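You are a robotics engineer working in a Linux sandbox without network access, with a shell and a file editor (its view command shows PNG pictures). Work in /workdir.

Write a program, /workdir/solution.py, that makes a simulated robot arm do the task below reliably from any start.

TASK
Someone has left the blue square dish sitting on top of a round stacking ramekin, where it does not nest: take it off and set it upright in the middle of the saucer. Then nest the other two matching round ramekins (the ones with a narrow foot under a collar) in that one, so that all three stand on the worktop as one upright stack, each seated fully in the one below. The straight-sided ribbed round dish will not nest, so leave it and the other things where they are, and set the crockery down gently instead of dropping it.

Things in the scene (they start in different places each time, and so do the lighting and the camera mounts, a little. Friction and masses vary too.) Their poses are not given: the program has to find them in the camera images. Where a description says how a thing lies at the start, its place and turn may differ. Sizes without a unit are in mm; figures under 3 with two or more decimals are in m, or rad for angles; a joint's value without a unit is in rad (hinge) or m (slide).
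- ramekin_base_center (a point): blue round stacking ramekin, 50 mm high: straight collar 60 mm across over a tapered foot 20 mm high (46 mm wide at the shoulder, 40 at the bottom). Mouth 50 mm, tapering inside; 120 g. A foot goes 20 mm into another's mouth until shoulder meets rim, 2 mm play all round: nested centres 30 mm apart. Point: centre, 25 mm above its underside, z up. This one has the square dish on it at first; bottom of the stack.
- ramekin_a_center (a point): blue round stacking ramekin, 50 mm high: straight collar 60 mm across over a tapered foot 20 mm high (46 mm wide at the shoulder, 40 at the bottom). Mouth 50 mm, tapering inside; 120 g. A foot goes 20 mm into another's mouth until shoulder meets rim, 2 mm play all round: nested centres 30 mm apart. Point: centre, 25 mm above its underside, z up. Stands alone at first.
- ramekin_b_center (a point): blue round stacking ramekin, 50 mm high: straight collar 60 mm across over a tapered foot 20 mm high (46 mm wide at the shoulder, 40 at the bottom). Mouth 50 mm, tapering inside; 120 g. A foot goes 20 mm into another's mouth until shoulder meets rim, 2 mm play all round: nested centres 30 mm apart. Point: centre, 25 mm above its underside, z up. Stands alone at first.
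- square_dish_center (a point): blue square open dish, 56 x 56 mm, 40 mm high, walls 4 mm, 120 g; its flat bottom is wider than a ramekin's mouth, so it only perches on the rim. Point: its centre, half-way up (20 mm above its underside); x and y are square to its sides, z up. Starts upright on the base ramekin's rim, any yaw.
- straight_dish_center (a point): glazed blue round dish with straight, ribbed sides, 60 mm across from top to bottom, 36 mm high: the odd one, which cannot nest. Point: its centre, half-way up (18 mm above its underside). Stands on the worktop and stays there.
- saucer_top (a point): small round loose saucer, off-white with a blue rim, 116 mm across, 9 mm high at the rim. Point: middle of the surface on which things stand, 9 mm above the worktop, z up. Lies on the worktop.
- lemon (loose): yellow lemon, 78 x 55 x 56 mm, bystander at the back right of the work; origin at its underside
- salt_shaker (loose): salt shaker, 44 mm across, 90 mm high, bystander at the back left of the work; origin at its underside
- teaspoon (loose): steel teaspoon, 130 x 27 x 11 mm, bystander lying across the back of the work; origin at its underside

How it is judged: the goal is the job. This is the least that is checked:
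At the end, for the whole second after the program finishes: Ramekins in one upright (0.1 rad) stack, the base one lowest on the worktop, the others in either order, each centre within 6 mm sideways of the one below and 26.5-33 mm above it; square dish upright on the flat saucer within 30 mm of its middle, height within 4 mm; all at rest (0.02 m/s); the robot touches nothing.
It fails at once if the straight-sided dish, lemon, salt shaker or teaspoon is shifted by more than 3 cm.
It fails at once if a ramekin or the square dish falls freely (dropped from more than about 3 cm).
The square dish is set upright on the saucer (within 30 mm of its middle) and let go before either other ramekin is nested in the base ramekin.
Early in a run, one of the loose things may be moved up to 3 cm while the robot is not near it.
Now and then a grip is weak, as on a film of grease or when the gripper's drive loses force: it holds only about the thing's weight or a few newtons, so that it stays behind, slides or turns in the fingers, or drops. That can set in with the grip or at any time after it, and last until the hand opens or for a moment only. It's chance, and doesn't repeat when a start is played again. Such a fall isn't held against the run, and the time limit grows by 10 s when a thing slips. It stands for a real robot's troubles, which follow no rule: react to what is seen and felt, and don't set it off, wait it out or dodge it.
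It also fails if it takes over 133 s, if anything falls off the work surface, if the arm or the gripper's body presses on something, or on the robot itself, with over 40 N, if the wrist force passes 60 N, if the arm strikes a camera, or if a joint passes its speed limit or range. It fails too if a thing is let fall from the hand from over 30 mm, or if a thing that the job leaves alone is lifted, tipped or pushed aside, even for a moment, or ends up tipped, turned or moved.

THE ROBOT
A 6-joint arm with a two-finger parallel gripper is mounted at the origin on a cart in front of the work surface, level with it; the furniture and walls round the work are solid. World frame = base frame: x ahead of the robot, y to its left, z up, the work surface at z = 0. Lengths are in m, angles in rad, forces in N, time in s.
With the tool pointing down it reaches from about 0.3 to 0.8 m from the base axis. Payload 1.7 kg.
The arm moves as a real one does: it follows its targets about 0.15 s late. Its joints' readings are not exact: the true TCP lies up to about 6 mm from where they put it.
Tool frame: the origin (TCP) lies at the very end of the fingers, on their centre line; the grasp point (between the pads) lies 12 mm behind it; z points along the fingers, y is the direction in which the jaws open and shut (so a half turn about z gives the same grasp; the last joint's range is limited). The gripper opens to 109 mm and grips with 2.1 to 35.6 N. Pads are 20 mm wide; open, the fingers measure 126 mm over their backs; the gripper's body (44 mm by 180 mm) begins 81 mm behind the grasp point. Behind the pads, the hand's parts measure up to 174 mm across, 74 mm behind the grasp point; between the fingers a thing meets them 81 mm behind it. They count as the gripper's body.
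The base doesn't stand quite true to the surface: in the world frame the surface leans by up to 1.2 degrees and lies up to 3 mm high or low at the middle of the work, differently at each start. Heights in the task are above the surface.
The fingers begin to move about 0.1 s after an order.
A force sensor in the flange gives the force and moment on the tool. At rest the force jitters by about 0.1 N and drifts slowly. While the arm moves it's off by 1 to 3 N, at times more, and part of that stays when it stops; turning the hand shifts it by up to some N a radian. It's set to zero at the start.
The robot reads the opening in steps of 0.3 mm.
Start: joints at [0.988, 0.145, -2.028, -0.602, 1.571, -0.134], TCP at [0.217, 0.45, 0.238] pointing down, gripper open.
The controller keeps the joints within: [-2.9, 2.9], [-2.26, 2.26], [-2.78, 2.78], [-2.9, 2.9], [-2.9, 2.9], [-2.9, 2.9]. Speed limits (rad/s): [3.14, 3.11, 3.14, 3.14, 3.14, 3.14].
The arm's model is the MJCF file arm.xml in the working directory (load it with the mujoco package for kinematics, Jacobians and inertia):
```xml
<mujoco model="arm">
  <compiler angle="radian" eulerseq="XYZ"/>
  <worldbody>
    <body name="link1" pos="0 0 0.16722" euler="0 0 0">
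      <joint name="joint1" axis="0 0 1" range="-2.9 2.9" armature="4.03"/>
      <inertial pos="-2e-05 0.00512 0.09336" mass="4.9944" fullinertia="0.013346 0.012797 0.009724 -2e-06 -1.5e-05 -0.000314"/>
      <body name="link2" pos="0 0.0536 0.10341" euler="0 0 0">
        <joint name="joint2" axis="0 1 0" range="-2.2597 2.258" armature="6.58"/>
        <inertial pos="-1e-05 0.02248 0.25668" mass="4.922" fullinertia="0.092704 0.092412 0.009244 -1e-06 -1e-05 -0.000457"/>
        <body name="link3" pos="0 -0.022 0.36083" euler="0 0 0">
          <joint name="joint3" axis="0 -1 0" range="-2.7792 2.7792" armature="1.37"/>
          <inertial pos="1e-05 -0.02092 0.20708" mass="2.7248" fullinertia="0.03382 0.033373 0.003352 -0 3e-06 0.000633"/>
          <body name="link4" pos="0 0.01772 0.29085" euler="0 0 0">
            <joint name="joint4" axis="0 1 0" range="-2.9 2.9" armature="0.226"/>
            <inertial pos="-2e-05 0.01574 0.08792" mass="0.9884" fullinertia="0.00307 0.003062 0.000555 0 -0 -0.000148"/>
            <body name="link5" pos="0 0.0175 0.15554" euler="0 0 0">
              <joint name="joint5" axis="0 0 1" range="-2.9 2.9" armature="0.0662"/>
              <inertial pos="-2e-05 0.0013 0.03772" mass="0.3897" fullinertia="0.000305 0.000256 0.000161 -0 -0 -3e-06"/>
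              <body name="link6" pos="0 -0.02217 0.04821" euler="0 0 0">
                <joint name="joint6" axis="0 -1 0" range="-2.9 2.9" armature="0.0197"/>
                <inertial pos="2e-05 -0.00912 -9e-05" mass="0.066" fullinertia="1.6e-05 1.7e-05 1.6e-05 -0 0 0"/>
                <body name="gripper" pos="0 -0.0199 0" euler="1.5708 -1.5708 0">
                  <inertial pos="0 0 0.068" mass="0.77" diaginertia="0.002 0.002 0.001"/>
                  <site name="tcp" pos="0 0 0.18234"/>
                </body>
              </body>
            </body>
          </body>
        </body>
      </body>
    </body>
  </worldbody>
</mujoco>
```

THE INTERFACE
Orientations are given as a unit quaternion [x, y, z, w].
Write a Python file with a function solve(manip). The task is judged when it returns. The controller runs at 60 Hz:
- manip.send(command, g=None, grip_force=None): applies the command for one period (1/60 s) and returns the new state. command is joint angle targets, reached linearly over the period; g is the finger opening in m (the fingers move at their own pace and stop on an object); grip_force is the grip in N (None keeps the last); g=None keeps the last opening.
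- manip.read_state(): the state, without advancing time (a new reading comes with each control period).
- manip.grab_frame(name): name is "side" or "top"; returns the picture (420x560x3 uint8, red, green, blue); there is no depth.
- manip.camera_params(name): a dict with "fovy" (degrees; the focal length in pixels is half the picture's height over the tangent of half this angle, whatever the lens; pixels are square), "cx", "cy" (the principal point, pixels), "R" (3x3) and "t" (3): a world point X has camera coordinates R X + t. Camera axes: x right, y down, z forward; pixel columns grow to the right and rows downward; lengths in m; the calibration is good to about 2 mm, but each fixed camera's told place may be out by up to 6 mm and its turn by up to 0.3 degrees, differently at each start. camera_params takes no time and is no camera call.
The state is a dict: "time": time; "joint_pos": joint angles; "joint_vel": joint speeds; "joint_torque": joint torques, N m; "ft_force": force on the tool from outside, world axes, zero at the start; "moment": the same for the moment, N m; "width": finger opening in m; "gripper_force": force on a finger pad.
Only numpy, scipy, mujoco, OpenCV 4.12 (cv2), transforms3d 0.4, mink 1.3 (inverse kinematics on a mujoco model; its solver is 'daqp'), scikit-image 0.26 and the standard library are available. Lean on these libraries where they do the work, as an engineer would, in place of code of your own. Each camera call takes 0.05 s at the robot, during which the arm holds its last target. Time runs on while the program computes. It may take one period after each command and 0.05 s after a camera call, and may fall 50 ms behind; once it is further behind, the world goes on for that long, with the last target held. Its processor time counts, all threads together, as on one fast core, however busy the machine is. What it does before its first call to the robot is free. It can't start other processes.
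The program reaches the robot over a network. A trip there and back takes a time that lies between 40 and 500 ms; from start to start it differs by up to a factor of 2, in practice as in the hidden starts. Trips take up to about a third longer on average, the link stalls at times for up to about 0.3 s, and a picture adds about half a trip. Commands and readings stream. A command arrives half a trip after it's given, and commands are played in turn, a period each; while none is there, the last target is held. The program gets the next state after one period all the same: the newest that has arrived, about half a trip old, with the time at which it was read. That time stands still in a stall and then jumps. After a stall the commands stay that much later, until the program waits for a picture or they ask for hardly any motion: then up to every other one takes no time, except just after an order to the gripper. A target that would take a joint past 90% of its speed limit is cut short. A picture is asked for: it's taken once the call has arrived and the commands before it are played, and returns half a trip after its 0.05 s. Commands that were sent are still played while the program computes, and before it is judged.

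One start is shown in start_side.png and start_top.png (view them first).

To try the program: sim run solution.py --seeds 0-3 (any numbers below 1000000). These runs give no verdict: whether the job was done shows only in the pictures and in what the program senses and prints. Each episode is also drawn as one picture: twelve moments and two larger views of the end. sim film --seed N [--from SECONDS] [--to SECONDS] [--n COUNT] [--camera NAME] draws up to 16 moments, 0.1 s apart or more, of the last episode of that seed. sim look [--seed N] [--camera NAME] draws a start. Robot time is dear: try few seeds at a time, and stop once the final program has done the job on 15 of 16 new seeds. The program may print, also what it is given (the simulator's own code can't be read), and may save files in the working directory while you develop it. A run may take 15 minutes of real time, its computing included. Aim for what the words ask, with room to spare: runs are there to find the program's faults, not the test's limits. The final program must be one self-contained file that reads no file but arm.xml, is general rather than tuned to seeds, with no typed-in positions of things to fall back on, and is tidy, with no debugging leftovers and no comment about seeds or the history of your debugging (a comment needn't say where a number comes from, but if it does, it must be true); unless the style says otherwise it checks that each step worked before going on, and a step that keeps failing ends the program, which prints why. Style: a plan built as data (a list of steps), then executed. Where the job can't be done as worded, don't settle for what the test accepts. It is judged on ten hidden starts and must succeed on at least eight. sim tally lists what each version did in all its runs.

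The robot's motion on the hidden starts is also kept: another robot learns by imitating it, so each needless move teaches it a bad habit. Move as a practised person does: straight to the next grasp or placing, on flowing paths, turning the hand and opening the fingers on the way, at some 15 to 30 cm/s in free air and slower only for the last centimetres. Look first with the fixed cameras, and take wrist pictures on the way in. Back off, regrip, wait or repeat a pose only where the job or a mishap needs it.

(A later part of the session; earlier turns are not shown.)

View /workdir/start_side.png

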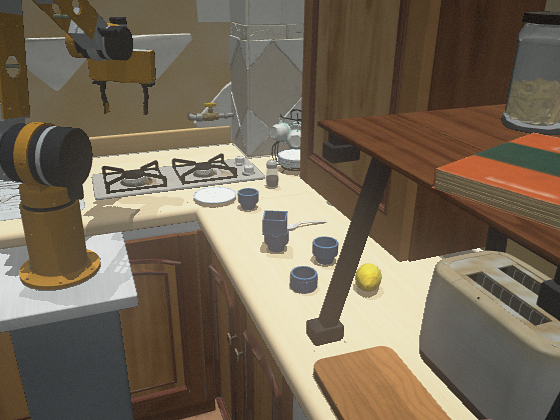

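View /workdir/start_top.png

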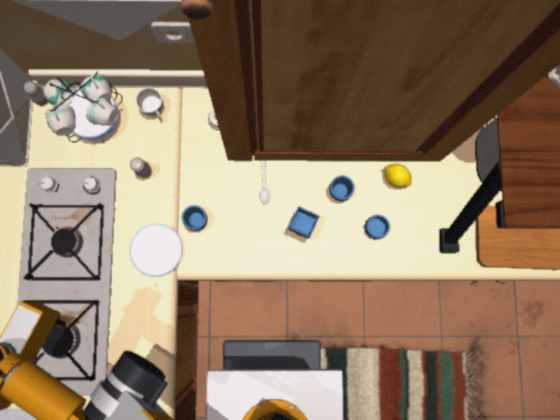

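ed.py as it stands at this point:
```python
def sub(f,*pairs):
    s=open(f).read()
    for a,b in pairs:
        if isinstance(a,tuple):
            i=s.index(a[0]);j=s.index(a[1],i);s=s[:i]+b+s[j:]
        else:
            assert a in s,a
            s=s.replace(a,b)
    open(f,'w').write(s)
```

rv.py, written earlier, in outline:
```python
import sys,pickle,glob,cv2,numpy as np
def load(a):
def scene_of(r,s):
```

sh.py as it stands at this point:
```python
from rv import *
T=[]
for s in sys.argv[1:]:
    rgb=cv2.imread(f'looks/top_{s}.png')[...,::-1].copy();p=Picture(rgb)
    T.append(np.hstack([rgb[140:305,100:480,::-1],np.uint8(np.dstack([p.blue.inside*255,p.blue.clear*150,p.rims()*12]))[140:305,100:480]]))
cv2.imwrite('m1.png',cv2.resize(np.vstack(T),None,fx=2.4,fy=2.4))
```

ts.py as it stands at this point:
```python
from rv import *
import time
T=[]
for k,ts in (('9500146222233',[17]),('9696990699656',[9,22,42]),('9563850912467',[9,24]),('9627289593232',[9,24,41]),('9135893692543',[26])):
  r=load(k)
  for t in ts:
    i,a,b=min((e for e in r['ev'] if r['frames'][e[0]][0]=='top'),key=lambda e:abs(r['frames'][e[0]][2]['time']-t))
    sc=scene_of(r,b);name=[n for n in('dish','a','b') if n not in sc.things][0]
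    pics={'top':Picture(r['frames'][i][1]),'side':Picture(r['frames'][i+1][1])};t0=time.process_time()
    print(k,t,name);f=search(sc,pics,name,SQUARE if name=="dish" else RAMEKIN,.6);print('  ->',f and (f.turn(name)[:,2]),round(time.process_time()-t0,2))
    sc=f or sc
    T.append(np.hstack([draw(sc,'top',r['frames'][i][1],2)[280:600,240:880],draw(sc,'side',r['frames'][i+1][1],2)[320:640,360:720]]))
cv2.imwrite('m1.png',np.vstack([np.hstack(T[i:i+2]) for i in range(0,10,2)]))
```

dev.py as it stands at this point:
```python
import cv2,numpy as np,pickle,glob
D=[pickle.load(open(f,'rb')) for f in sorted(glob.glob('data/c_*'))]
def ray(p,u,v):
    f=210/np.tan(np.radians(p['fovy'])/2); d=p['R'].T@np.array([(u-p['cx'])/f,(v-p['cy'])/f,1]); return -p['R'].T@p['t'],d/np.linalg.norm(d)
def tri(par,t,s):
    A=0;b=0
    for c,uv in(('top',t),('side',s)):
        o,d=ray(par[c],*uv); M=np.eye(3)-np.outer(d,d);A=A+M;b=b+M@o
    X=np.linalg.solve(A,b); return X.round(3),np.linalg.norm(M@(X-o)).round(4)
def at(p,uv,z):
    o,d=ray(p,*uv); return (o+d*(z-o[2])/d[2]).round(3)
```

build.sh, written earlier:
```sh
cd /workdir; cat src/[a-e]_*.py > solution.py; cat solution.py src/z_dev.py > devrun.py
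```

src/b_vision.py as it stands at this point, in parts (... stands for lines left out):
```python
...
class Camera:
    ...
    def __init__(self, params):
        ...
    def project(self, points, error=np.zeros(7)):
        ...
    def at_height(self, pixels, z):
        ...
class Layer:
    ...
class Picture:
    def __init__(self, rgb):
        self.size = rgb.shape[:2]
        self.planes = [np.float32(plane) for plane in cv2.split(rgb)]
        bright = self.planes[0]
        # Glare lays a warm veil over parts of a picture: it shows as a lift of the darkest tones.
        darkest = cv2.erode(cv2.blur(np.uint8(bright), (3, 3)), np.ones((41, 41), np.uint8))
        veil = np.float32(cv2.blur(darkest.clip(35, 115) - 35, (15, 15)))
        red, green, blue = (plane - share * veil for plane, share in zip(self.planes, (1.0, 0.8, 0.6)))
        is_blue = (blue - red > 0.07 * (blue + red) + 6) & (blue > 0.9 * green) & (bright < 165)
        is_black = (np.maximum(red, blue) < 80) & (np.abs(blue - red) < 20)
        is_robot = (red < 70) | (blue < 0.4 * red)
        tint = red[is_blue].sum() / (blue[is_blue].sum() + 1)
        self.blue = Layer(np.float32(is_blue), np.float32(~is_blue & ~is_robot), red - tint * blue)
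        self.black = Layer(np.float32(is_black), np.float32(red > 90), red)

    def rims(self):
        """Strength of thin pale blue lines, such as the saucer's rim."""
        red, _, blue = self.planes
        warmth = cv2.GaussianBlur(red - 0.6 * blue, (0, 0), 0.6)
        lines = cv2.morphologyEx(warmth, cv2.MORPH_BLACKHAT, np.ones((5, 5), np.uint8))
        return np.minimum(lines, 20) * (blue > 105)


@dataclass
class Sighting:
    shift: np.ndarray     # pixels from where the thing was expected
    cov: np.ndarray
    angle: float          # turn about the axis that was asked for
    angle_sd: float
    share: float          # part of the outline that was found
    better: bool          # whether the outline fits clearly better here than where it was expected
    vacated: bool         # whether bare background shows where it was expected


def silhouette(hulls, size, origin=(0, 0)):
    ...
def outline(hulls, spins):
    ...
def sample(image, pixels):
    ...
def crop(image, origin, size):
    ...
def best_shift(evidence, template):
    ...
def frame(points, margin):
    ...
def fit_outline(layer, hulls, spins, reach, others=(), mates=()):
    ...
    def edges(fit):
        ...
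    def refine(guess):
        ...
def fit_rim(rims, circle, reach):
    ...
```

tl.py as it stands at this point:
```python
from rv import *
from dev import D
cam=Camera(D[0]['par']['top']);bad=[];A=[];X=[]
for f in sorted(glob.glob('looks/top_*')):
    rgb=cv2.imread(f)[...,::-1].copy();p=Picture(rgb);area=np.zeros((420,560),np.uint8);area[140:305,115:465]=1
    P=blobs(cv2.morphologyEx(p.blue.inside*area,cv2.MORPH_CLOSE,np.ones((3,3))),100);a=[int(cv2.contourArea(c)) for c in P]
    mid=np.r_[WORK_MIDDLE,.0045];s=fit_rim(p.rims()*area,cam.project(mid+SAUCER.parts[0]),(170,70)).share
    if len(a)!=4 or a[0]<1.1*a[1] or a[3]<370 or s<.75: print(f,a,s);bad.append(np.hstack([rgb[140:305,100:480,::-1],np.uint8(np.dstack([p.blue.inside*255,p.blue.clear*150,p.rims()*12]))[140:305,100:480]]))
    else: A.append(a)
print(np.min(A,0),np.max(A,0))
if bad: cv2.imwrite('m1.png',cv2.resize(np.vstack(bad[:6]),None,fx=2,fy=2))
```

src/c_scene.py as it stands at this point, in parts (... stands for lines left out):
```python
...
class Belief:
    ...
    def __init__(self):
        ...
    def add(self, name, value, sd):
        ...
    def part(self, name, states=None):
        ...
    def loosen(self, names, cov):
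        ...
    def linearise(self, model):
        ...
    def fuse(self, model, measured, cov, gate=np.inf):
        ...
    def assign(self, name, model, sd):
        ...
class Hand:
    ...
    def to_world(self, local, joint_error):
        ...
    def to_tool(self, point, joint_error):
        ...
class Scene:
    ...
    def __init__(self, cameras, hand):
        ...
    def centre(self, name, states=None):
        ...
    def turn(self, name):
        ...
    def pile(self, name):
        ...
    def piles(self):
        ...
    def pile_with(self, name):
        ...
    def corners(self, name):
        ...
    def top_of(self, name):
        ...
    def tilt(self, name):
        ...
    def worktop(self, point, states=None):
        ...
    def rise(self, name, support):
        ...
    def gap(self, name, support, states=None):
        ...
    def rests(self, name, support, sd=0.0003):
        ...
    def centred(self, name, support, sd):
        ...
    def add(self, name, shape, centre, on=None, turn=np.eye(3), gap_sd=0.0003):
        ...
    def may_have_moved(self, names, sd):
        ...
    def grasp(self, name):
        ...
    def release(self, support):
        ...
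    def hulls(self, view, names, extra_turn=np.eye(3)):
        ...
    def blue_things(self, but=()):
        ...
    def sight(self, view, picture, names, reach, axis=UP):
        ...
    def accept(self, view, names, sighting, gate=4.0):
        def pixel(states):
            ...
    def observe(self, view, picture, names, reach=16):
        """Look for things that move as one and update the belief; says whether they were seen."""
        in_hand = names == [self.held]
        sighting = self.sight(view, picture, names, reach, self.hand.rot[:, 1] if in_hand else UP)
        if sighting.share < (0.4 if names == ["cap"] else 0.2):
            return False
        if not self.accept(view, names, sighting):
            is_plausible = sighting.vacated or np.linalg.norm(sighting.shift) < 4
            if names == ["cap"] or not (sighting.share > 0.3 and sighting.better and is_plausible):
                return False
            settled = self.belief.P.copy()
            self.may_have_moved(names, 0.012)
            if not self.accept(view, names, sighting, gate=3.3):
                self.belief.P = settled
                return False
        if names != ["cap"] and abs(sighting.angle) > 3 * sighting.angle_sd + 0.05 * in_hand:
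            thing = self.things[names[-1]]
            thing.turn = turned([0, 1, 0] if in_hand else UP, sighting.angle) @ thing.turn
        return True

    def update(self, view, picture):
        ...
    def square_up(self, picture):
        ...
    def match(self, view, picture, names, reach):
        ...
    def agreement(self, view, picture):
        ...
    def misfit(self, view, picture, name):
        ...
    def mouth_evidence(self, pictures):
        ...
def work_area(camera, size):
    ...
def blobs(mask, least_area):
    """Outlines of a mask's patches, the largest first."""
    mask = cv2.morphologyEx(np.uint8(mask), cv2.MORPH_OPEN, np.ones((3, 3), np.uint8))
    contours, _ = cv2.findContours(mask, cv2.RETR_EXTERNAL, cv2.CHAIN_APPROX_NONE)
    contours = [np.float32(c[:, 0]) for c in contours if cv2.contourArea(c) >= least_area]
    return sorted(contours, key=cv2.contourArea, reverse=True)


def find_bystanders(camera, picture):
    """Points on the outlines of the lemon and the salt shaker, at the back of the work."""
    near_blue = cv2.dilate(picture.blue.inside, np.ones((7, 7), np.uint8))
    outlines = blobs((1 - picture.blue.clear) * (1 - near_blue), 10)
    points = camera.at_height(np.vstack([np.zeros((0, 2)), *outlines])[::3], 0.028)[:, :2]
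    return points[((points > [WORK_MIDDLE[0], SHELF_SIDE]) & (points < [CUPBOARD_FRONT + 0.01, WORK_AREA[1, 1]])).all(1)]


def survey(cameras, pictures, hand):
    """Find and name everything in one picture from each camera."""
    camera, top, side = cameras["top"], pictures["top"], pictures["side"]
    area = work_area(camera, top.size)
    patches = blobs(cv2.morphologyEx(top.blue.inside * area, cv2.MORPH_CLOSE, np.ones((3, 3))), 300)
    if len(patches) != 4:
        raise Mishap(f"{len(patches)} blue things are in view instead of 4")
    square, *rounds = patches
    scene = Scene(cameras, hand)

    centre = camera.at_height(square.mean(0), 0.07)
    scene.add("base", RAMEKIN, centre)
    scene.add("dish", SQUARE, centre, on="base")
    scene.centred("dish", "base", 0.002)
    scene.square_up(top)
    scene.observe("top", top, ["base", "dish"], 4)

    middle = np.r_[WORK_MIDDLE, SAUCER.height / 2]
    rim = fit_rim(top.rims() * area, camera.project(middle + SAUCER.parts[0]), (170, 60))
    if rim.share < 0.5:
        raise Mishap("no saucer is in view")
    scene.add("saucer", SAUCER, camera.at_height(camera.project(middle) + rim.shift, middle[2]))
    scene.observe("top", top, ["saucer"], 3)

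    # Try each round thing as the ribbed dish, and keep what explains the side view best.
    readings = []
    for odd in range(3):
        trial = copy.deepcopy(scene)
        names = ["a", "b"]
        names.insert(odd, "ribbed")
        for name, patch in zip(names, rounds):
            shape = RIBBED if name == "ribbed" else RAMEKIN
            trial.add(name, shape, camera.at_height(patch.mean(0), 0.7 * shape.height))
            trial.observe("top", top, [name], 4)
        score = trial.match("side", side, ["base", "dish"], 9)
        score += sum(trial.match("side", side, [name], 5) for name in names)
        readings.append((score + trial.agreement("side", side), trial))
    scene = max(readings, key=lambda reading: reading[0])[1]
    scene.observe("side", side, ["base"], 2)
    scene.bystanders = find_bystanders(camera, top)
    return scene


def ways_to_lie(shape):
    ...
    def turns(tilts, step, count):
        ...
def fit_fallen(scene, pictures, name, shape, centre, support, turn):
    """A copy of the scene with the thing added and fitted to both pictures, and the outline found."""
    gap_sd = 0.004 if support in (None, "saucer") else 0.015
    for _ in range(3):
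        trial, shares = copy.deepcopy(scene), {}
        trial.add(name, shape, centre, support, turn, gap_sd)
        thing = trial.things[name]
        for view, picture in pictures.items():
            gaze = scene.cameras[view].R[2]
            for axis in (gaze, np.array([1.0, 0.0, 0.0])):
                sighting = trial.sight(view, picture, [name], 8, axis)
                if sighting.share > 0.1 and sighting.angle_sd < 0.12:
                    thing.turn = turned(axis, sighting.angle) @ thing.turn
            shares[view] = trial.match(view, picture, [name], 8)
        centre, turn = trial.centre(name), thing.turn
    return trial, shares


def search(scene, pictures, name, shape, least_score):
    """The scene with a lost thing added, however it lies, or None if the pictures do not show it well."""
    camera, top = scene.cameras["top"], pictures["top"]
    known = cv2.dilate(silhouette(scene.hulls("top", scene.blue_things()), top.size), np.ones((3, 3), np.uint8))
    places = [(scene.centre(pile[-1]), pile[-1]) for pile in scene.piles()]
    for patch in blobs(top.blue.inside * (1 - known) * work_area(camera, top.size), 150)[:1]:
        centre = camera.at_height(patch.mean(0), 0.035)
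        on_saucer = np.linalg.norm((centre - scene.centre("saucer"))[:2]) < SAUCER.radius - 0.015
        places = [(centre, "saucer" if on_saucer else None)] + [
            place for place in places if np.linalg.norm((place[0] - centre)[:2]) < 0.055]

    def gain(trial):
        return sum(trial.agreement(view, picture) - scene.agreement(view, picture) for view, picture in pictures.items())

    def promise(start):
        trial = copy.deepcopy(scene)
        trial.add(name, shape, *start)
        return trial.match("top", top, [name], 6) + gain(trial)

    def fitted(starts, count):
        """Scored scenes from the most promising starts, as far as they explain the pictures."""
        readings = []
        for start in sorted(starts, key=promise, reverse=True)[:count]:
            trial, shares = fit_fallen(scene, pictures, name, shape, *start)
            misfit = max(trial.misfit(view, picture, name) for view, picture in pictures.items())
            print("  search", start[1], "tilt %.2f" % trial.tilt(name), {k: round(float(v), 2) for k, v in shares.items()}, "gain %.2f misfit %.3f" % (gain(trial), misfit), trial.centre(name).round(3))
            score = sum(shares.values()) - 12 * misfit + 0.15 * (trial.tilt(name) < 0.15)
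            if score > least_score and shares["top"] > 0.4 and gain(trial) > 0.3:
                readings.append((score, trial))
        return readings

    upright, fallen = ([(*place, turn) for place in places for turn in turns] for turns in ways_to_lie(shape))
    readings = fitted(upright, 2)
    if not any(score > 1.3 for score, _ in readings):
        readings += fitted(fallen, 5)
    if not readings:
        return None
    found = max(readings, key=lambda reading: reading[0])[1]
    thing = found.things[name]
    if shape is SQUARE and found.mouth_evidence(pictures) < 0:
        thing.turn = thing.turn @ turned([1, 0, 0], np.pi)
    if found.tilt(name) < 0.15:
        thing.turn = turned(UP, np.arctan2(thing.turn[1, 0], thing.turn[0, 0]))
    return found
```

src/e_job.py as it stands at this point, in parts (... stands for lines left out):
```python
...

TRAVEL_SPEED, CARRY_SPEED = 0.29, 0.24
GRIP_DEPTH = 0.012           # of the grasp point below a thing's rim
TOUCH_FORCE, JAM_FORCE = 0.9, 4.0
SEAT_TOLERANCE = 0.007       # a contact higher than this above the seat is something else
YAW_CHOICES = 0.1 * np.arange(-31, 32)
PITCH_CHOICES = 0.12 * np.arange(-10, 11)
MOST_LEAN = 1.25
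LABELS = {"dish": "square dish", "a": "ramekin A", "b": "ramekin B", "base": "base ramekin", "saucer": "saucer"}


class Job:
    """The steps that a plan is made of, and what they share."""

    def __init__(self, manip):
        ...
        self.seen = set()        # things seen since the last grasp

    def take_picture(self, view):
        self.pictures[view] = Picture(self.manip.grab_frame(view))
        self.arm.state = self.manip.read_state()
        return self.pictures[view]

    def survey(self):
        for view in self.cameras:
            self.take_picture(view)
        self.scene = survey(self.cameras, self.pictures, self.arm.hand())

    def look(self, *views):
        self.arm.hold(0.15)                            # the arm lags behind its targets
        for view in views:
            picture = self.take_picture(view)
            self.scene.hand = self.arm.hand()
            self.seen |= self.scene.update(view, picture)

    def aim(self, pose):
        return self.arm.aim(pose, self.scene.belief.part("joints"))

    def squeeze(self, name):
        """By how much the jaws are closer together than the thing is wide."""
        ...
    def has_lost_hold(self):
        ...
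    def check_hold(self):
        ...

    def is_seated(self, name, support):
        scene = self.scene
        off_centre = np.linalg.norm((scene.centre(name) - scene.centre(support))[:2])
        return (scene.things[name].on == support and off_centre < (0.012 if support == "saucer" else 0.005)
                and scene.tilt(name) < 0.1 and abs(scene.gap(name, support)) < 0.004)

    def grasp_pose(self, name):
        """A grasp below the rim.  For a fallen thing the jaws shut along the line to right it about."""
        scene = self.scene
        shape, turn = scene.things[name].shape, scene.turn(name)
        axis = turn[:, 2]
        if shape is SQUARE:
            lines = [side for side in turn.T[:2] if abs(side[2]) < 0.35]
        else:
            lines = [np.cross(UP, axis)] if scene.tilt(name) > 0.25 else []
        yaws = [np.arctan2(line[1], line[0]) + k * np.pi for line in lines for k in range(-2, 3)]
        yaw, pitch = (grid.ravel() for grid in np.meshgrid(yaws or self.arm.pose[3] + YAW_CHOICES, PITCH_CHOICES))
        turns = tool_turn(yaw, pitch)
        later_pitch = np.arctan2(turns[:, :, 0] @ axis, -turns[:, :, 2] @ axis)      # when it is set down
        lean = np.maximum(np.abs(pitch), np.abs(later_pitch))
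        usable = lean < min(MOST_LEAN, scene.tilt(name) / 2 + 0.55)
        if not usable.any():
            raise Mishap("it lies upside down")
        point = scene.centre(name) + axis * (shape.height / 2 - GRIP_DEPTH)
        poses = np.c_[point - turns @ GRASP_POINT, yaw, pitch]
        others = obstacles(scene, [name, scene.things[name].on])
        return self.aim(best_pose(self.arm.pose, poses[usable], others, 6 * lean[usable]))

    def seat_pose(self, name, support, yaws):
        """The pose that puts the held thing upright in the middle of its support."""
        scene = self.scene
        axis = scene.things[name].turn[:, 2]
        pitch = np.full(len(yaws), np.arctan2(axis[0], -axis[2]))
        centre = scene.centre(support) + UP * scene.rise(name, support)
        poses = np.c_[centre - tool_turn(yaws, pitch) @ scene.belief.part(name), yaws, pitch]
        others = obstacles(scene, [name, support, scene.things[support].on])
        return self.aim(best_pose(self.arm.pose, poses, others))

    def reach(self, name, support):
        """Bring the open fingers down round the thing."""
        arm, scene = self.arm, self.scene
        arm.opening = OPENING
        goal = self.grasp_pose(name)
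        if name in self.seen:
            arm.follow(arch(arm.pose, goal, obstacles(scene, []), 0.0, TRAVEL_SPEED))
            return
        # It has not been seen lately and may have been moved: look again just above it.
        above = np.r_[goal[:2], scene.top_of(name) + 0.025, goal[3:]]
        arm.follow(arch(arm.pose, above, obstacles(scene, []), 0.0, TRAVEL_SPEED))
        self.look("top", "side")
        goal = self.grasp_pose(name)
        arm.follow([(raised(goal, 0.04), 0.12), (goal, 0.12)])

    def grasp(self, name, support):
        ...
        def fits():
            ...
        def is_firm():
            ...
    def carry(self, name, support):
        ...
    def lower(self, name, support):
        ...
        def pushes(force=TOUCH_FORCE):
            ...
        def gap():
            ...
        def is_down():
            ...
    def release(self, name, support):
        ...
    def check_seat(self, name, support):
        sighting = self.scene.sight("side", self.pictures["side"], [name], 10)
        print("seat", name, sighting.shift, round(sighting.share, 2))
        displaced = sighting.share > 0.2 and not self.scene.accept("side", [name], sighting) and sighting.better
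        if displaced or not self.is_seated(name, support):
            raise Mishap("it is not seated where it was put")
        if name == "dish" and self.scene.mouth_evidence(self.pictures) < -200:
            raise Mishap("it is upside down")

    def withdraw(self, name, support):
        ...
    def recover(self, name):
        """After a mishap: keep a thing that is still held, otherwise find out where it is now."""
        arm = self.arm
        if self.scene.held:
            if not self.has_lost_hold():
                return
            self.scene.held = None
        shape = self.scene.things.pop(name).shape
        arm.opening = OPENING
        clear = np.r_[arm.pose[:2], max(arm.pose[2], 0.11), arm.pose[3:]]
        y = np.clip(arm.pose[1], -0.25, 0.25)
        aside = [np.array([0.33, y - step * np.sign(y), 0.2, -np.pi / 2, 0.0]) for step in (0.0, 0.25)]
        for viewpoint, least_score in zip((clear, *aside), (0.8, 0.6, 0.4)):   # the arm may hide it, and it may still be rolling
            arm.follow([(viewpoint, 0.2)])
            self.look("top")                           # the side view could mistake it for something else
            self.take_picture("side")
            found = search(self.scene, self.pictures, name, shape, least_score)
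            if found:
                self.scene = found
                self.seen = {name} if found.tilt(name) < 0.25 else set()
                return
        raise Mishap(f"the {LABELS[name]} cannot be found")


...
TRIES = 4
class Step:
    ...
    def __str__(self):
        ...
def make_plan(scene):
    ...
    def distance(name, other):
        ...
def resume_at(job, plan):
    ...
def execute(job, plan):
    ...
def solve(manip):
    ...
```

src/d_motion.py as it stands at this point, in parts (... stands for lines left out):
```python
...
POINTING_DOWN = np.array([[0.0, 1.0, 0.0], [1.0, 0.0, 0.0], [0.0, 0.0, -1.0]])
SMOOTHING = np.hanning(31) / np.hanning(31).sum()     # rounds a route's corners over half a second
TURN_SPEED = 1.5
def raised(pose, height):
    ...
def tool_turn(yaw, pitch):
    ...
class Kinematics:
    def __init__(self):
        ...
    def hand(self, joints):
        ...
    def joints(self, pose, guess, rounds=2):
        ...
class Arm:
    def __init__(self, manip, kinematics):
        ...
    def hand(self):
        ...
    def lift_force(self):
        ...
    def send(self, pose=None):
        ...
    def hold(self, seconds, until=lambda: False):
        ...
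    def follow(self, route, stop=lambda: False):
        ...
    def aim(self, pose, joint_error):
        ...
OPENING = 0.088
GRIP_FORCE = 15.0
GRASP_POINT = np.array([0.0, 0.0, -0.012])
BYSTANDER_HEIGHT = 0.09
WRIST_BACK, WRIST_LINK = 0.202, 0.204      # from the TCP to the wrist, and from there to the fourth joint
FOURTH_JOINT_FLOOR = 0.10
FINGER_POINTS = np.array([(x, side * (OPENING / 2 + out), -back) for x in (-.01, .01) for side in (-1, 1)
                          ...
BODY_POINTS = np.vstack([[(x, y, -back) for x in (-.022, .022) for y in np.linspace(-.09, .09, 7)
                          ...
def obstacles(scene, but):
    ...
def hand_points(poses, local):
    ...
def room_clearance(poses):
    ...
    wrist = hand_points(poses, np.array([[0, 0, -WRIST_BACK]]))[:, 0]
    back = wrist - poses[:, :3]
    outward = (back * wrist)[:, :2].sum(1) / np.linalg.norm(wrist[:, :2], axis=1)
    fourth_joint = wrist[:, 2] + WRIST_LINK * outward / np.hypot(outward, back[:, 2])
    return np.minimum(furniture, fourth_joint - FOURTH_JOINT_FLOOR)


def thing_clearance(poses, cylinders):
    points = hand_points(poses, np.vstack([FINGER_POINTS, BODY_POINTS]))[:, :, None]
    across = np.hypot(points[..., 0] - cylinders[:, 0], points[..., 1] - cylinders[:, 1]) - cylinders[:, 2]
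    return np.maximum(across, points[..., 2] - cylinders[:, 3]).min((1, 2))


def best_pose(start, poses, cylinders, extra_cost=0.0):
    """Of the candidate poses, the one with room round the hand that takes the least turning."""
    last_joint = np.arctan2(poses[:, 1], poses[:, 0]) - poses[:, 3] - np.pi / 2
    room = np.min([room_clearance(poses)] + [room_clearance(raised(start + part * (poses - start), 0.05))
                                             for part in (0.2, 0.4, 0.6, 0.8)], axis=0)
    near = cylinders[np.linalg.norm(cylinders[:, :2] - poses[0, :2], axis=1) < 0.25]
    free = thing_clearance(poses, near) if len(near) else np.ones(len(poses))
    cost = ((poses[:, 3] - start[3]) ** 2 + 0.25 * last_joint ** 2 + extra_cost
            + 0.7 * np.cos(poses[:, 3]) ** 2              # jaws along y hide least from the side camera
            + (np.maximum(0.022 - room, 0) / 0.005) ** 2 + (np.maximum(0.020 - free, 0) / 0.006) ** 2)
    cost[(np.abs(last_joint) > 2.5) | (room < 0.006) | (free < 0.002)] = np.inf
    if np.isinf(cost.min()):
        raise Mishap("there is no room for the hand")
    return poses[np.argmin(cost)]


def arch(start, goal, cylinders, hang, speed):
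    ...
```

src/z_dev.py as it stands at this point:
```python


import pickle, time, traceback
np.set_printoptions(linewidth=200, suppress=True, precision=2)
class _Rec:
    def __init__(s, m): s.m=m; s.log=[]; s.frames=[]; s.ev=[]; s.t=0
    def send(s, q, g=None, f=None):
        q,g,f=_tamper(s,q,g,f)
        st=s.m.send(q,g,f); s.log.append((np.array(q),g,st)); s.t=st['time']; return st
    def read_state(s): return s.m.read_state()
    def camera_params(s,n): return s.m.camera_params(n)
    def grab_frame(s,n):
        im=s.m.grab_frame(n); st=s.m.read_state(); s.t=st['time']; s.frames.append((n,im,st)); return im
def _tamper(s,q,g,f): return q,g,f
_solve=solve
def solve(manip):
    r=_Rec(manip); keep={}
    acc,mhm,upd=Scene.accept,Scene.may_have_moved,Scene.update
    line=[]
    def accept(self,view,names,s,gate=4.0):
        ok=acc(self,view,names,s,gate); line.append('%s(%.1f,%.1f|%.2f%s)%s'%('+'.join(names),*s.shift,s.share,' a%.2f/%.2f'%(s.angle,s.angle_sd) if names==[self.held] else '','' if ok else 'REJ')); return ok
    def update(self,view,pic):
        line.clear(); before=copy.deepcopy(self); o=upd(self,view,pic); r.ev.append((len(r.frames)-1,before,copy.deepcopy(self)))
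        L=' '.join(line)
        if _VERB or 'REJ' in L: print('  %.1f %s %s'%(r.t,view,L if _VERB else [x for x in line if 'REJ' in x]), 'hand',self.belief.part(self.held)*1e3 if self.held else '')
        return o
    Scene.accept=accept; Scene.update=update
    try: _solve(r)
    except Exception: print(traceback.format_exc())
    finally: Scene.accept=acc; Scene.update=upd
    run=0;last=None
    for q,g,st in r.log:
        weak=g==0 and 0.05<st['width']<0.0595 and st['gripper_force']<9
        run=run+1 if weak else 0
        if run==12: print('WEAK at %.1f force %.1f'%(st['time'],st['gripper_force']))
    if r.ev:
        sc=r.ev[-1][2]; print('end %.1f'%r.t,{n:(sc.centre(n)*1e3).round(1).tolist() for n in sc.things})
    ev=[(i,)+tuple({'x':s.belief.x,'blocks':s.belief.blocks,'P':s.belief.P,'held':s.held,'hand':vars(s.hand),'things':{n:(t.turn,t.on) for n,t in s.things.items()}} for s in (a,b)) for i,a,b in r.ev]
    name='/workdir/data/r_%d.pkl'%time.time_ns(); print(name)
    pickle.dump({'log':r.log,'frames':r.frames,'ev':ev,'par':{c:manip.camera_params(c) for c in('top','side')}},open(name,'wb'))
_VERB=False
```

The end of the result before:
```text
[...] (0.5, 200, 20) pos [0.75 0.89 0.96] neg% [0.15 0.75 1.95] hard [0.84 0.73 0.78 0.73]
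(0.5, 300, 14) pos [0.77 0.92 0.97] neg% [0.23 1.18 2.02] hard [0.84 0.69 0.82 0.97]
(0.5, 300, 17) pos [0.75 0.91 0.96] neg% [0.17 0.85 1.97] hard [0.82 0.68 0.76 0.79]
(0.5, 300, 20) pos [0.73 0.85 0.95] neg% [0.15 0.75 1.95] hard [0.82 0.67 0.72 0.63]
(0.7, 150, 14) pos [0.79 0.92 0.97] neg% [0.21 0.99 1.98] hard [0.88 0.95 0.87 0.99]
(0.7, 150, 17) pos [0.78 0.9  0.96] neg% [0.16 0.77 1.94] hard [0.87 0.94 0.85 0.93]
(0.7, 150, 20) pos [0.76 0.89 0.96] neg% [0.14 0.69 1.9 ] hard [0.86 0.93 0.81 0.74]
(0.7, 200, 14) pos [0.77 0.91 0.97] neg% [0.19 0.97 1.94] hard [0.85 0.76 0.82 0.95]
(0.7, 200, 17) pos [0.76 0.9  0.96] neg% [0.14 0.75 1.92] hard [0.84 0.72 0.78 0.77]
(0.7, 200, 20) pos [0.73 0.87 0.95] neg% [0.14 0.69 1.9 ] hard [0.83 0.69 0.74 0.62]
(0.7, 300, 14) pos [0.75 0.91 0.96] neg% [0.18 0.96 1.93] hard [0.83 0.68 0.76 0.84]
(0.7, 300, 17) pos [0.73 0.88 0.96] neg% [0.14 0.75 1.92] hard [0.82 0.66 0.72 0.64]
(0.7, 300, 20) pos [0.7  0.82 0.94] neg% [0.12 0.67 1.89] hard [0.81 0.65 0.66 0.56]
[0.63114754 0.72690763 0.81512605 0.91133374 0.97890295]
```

```bash
cd /workdir; python - <<'E'
from ed import sub
sub('src/b_vision.py',
(("        bright = self.planes[0]\n","    def rims"),'''        red, _, blue = self.planes
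        lit = rgb[rgb.shape[0] // 2::4, ::4].reshape(-1, 3).astype(float)
        lit = lit[lit[:, 0] >= np.percentile(lit[:, 0], 88)]
        cream = np.median(lit[:, 2] / lit[:, 0])          # blue over red on the lit worktop
        # Glare veils parts of a picture in the worktop's colour: it shows as a lift of the darkest tones.
        darkest = cv2.erode(cv2.blur(np.uint8(red), (3, 3)), np.ones((41, 41), np.uint8))
        veil = np.float32(cv2.blur(darkest.clip(35, 145) - 35, (15, 15)))
        self.blueness = blue - np.float32(cream) * red
        needed = (17 + 0.5 * (1 - cream) * (red - veil)) * (1 - veil / 150)
        is_blue = (self.blueness > needed) & (red < np.minimum(veil + 125, 175))
        red, blue = red - np.minimum(veil, 80), blue - 0.6 * np.minimum(veil, 80)
        is_black = (np.maximum(red, blue) < 80) & (np.abs(blue - red) < 20)
        may_hide = (red < 70) | (blue < 0.4 * red)        # dark or orange: the arm, the furniture, the lemon
        tint = red[is_blue].sum() / (blue[is_blue].sum() + 1)
        self.blue = Layer(np.float32(is_blue), np.float32(~is_blue & ~may_hide), np.float32(red - tint * blue))
        self.black = Layer(np.float32(is_black), np.float32(red > 90), red)

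'''))
E
sh build.sh; cat > tl.py <<'E'
from rv import *
A=[]
for f in sorted(glob.glob('looks/top_*')):
    rgb=cv2.imread(f)[...,::-1].copy();p=Picture(rgb);area=np.zeros((420,560),np.uint8);area[140:305,115:465]=1
    P=blobs(cv2.morphologyEx(p.blue.inside*area,cv2.MORPH_CLOSE,np.ones((3,3))),60);a=[int(cv2.contourArea(c)) for c in P]
    if len(a)!=4 or a[0]<1.12*a[1] or a[3]<370: print(f,a,[c.mean(0).round().tolist() for c in P[4:]])
    else: A.append(a)
print(np.min(A,0),np.max(A,0))
E
python tl.py; python sh.py 1030 1031 1077 1043
```

View /workdir/m1.png

```text
looks/top_1004.png [522, 443, 439, 428, 87] [[154.0, 192.0]]
looks/top_1008.png [589, 450, 434, 429, 147] [[155.0, 190.0]]
looks/top_1022.png [1931, 572, 442, 439, 423] [[373.0, 241.0]]
looks/top_1030.png [639, 446, 437, 360] []
looks/top_1031.png [494, 429, 389, 369] []
looks/top_1037.png [586, 446, 437, 428, 193, 75] [[162.0, 181.0], [124.0, 184.0]]
looks/top_1038.png [555, 469, 434, 398, 116] [[136.0, 159.0]]
looks/top_1041.png [604, 459, 442, 402, 148] [[119.0, 186.0]]
looks/top_1046.png [653, 489, 482, 449, 191] [[221.0, 231.0]]
looks/top_1059.png [604, 445, 439, 407, 154] [[120.0, 172.0]]
looks/top_1063.png [568, 464, 433, 396, 70] [[152.0, 178.0]]
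[511 401 400 378] [658 482 463 445]
```

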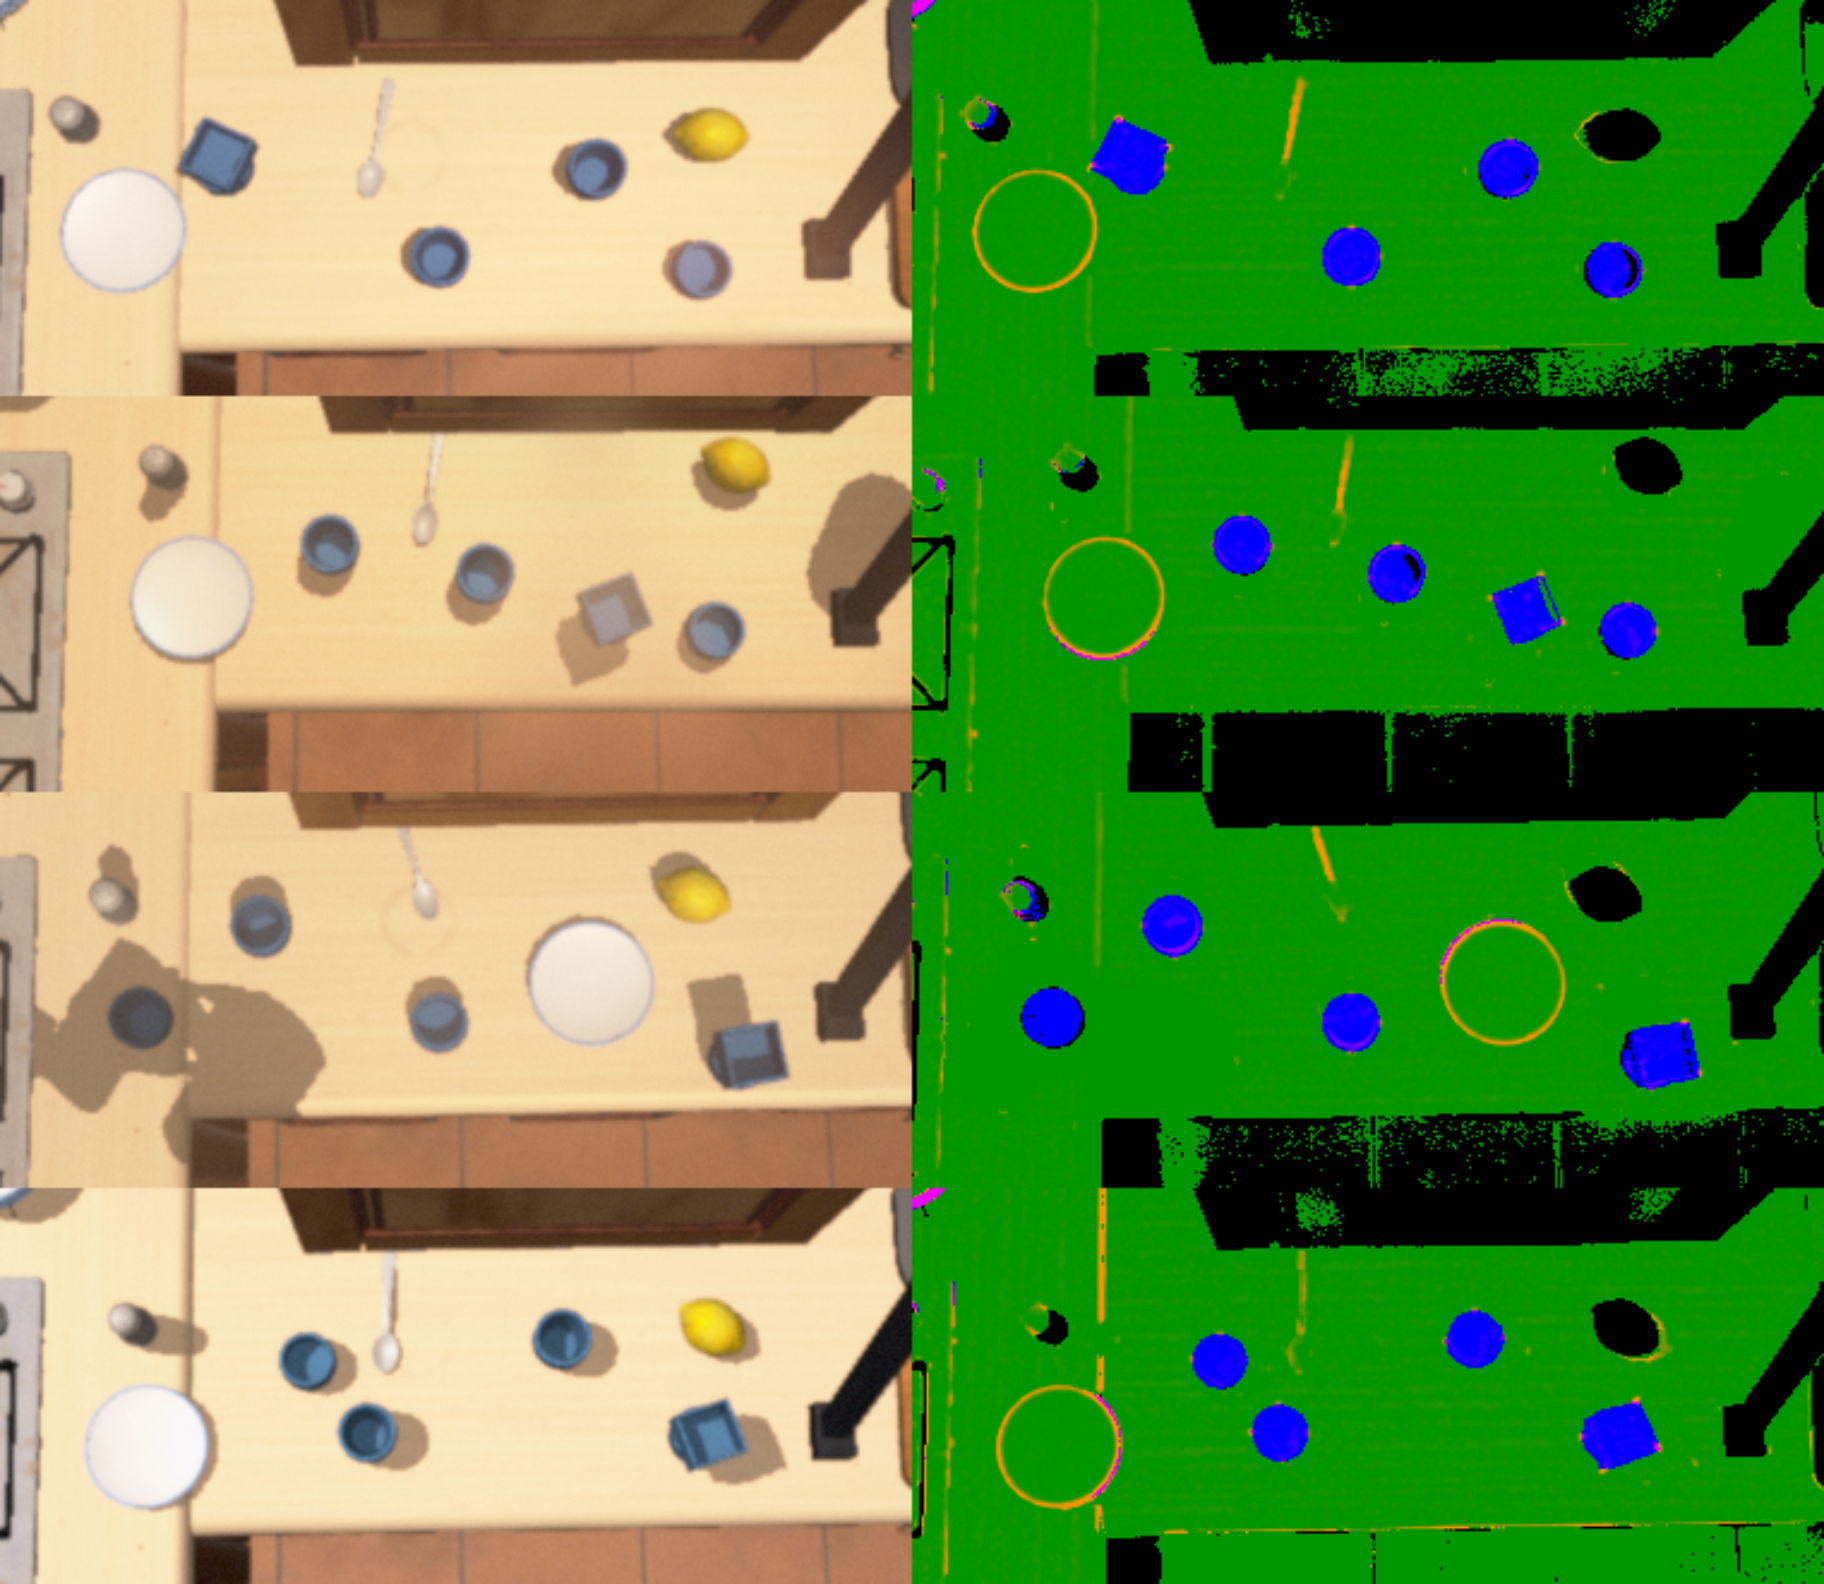

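```bash
cd /workdir; python - <<'E'
from ed import sub
import re
sub('src/b_vision.py',("self.blueness = blue","blueness = blue"),("(self.blueness >","(blueness >"))
sub('src/c_scene.py',
(("def find_bystanders","    centre = camera.at_height(square"),'''def stray(scene, picture, mask):
    """The part of a mask on the top picture that the known blue things do not account for."""
    known = silhouette(scene.hulls("top", scene.blue_things()), picture.size)
    return mask * (1 - cv2.dilate(known, np.ones((5, 5), np.uint8)))


def find_bystanders(scene, picture):
    """Points on the outlines of the lemon and the salt shaker, at the back of the work."""
    saucer = cv2.dilate(silhouette(scene.hulls("top", ["saucer"]), picture.size), np.ones((7, 7), np.uint8))
    outlines = blobs(stray(scene, picture, (1 - picture.blue.clear) * (1 - saucer)), 10)
    points = scene.cameras["top"].at_height(np.vstack([np.zeros((0, 2)), *outlines])[::3], 0.028)[:, :2]
    low, high = [WORK_MIDDLE[0], SHELF_SIDE], [CUPBOARD_FRONT + 0.01, WORK_AREA[1, 1]]
    return points[((points > low) & (points < high)).all(1)]


def survey(cameras, pictures, hand):
    """Find and name everything in one picture from each camera."""
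    camera, top, side = cameras["top"], pictures["top"], pictures["side"]
    area = work_area(camera, top.size)
    scene = Scene(cameras, hand)

    middle = np.r_[WORK_MIDDLE, SAUCER.height / 2]
    rim = fit_rim(top.rims() * area, camera.project(middle + SAUCER.parts[0]), (170, 65))
    if rim.share < 0.4:
        raise Mishap("no saucer is in view")
    scene.add("saucer", SAUCER, camera.at_height(camera.project(middle) + rim.shift, middle[2]))
    scene.observe("top", top, ["saucer"], 3)

    area *= 1 - cv2.dilate(silhouette(scene.hulls("top", ["saucer"]), top.size), np.ones((3, 3), np.uint8))
    patches = blobs(cv2.morphologyEx(top.blue.inside * area, cv2.MORPH_CLOSE, np.ones((3, 3))), 220)
    if len(patches) < 4:
        raise Mishap(f"only {len(patches)} of the 4 blue things are in view")
    square, *rounds = patches[:4]                      # the square dish looks largest from above
'''),
(("    middle = np.r_[WORK_MIDDLE, SAUCER.height / 2]\n    rim = fit_rim(top.rims() * area, camera.project(middle + SAUCER.parts[0]), (170, 60))","    # Try each round"),""),
("find_bystanders(camera, top)","find_bystanders(scene, top)"),
(("    known = cv2.dilate(silhouette(scene.hulls(\"top\", scene.blue_things()), top.size)","    places = [(scene"),""),
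("""    for patch in blobs(top.blue.inside * (1 - known) * work_area(camera, top.size), 150)[:1]:
""","""    patches = blobs(stray(scene, top, top.blue.inside * work_area(camera, top.size)), 150)
    for patch in [patch for patch in patches if cv2.contourArea(patch) < 900][:1]:
"""),
("""        thing.turn = thing.turn @ turned([1, 0, 0], np.pi)
""","""        thing.turn = thing.turn @ turned([1, 0, 0], np.pi)
    if found.tilt(name) > 2.2:
        return None
"""),
("""    \"\"\"The scene with a lost thing added, however it lies, or None if the pictures do not show it well.\"\"\"""",
 """    \"\"\"The scene with a lost thing added, upright or fallen; None if it is not seen well, or upside down.\"\"\""""),
("""sighting.angle) @ thing.turn
        return True
""","""sighting.angle) @ thing.turn
        return np.linalg.eigvalsh(sighting.cov)[-1] < 0.8 ** 2
"""),("says whether they were seen.","says whether they were seen well."))
s=open('src/c_scene.py').read();s=re.sub(r'\n +print\("  search.*','',s);s=s.replace("> 20:\n\n","> 20:\n");open('src/c_scene.py','w').write(s)
sub('src/e_job.py',
("""        if name == "dish" and self.scene.mouth_evidence(self.pictures) < -200:
            raise Mishap("it is upside down")
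""",""),
(("    def survey(self)","    def look("),'''    def survey(self):
        for tries_left in reversed(range(TRIES)):
            for view in self.cameras:
                self.take_picture(view)
            try:
                self.scene = survey(self.cameras, self.pictures, self.arm.hand())
                return
            except Mishap:
                if not tries_left:
                    raise

'''),
("def grasp_pose(self, name):","def grasp_pose(self, name, support):"),("self.grasp_pose(name)","self.grasp_pose(name, support)"),
(("        lean = np.maximum(np.abs(pitch)","    def seat_pose"),'''        lean = np.maximum(np.abs(pitch), np.abs(later_pitch))
        usable = lean < min(MOST_LEAN, scene.tilt(name) / 2 + 0.55)
        if not usable.any():
            raise Mishap("it lies too far over to be righted")
        seat = scene.centre(support) + UP * scene.rise(name, support)
        cost = 6 * lean + tightness(room_with_pitch(seat, later_pitch))
        point = scene.centre(name) + axis * (shape.height / 2 - GRIP_DEPTH)
        poses = np.c_[point - turns @ GRASP_POINT, yaw, pitch]
        others = obstacles(scene, [name, scene.things[name].on])
        return self.aim(best_pose(self.arm.pose, poses[usable], others, cost[usable]))

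'''),
("TRIES = 4\n\n\n@data","\n@data") if "TRIES = 4\n\n\n@data" in open('src/e_job.py').read() else ("TRIES = 4\n",""),
("MOST_LEAN = 1.25","MOST_LEAN = 1.25\nTRIES = 4"),
("cannot be found","cannot be found upright or on its side"))
s=open('src/e_job.py').read();s=re.sub(r'\n +print\("(touch|seat)".*','',s);open('src/e_job.py','w').write(s)
sub('src/d_motion.py',
("def thing_clearance",'''def room_with_pitch(point, pitches):
    """For each pitch, the room that a hand at the point has when it is turned the best way."""
    grid = np.linspace(-np.pi / 2, np.pi / 2, 27)
    poses = np.array([(*point, yaw, pitch) for pitch in grid for yaw in np.arange(-12, 3) * np.pi / 12])
    return np.interp(pitches, grid, room_clearance(poses).reshape(len(grid), -1).max(1))


def tightness(clearance):
    return (np.maximum(0.021 - clearance, 0) / 0.005) ** 2


def thing_clearance'''),
("(np.maximum(0.022 - room, 0) / 0.005) ** 2 + (np.maximum(0.020 - free, 0) / 0.006) ** 2)","tightness(room) + 0.7 * tightness(free))"))
sub('src/z_dev.py',("_solve=solve\n","""_solve=solve
_rel=Job.release
def release(self,name,support):
    self.scene.hand=self.arm.hand(); print('  gap',name,round(self.scene.gap(name,support)*1e3,1),'lean %.2f'%self.arm.pose[4]); return _rel(self,name,support)
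Job.release=release
"""))
E
sh build.sh; python ts.py 2>&1| grep -- "->"; cat > tl2.py <<'E'
from rv import *
from dev import D
import time
# survey on every recorded start; compare with the naming the finished run ended up using
R=[pickle.load(open(f,'rb')) for f in sorted(glob.glob('data/r_*'))]
for r in R:
    cams={c:Camera(r['par'][c]) for c in('top','side')};t=time.process_time();sc=survey(cams,{n:Picture(im) for n,im,_ in r['frames'][:2]},None);t=time.process_time()-t
    old=scene_of(r,r['ev'][0][1])
    print('%.1f/%.1f/%d'%(1e3*np.linalg.norm(sc.centre('ribbed')-old.centre('ribbed')),1e3*np.linalg.norm(sc.centre('dish')-old.centre('dish')),len(sc.bystanders)),end=' ')
print(t)
E
python tl2.py; python tv.py | grep -c plane;  python sh.py 1022 1046 1037
```

View /workdir/m1.png

```text
  -> [-0.95  0.31 -0.04] 1.22
  -> [-0.71  0.7   0.03] 1.57
  -> [-0.98  0.01 -0.21] 1.73
  -> [0.24 0.97 0.01] 1.76
  -> [0. 0. 1.] 0.61
  -> [0.94 0.34 0.04] 1.07
  -> [0. 0. 1.] 0.5
  -> [-0.44  0.9   0.02] 1.72
  -> [ 0.98 -0.19  0.02] 1.67
  -> [0. 0. 1.] 0.14
0.1/0.6/35 0.1/0.6/35 0.8/0.8/36 0.6/1.0/35 0.7/1.9/30 0.4/3.2/36 0.4/2.3/35 0.2/0.9/34 0.8/2.6/36 0.4/0.1/36 0.2/0.1/68 0.2/0.1/27 0.3/0.3/32 2.0/0.2/29 0.3/0.1/32 0.1/0.1/27 0.2/0.2/68 2.0/0.2/29 0.3/0.7/33 0.3/0.3/34 0.4/0.2/34 0.1/0.2/30 0.4/0.5/38 0.3/0.3/31 0.1/0.1/36 0.3/0.2/31 0.2/0.3/37 0.3/0.2/37 0.2/0.1/35 0.9/2.0/36 0.36056194700000077
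16
```

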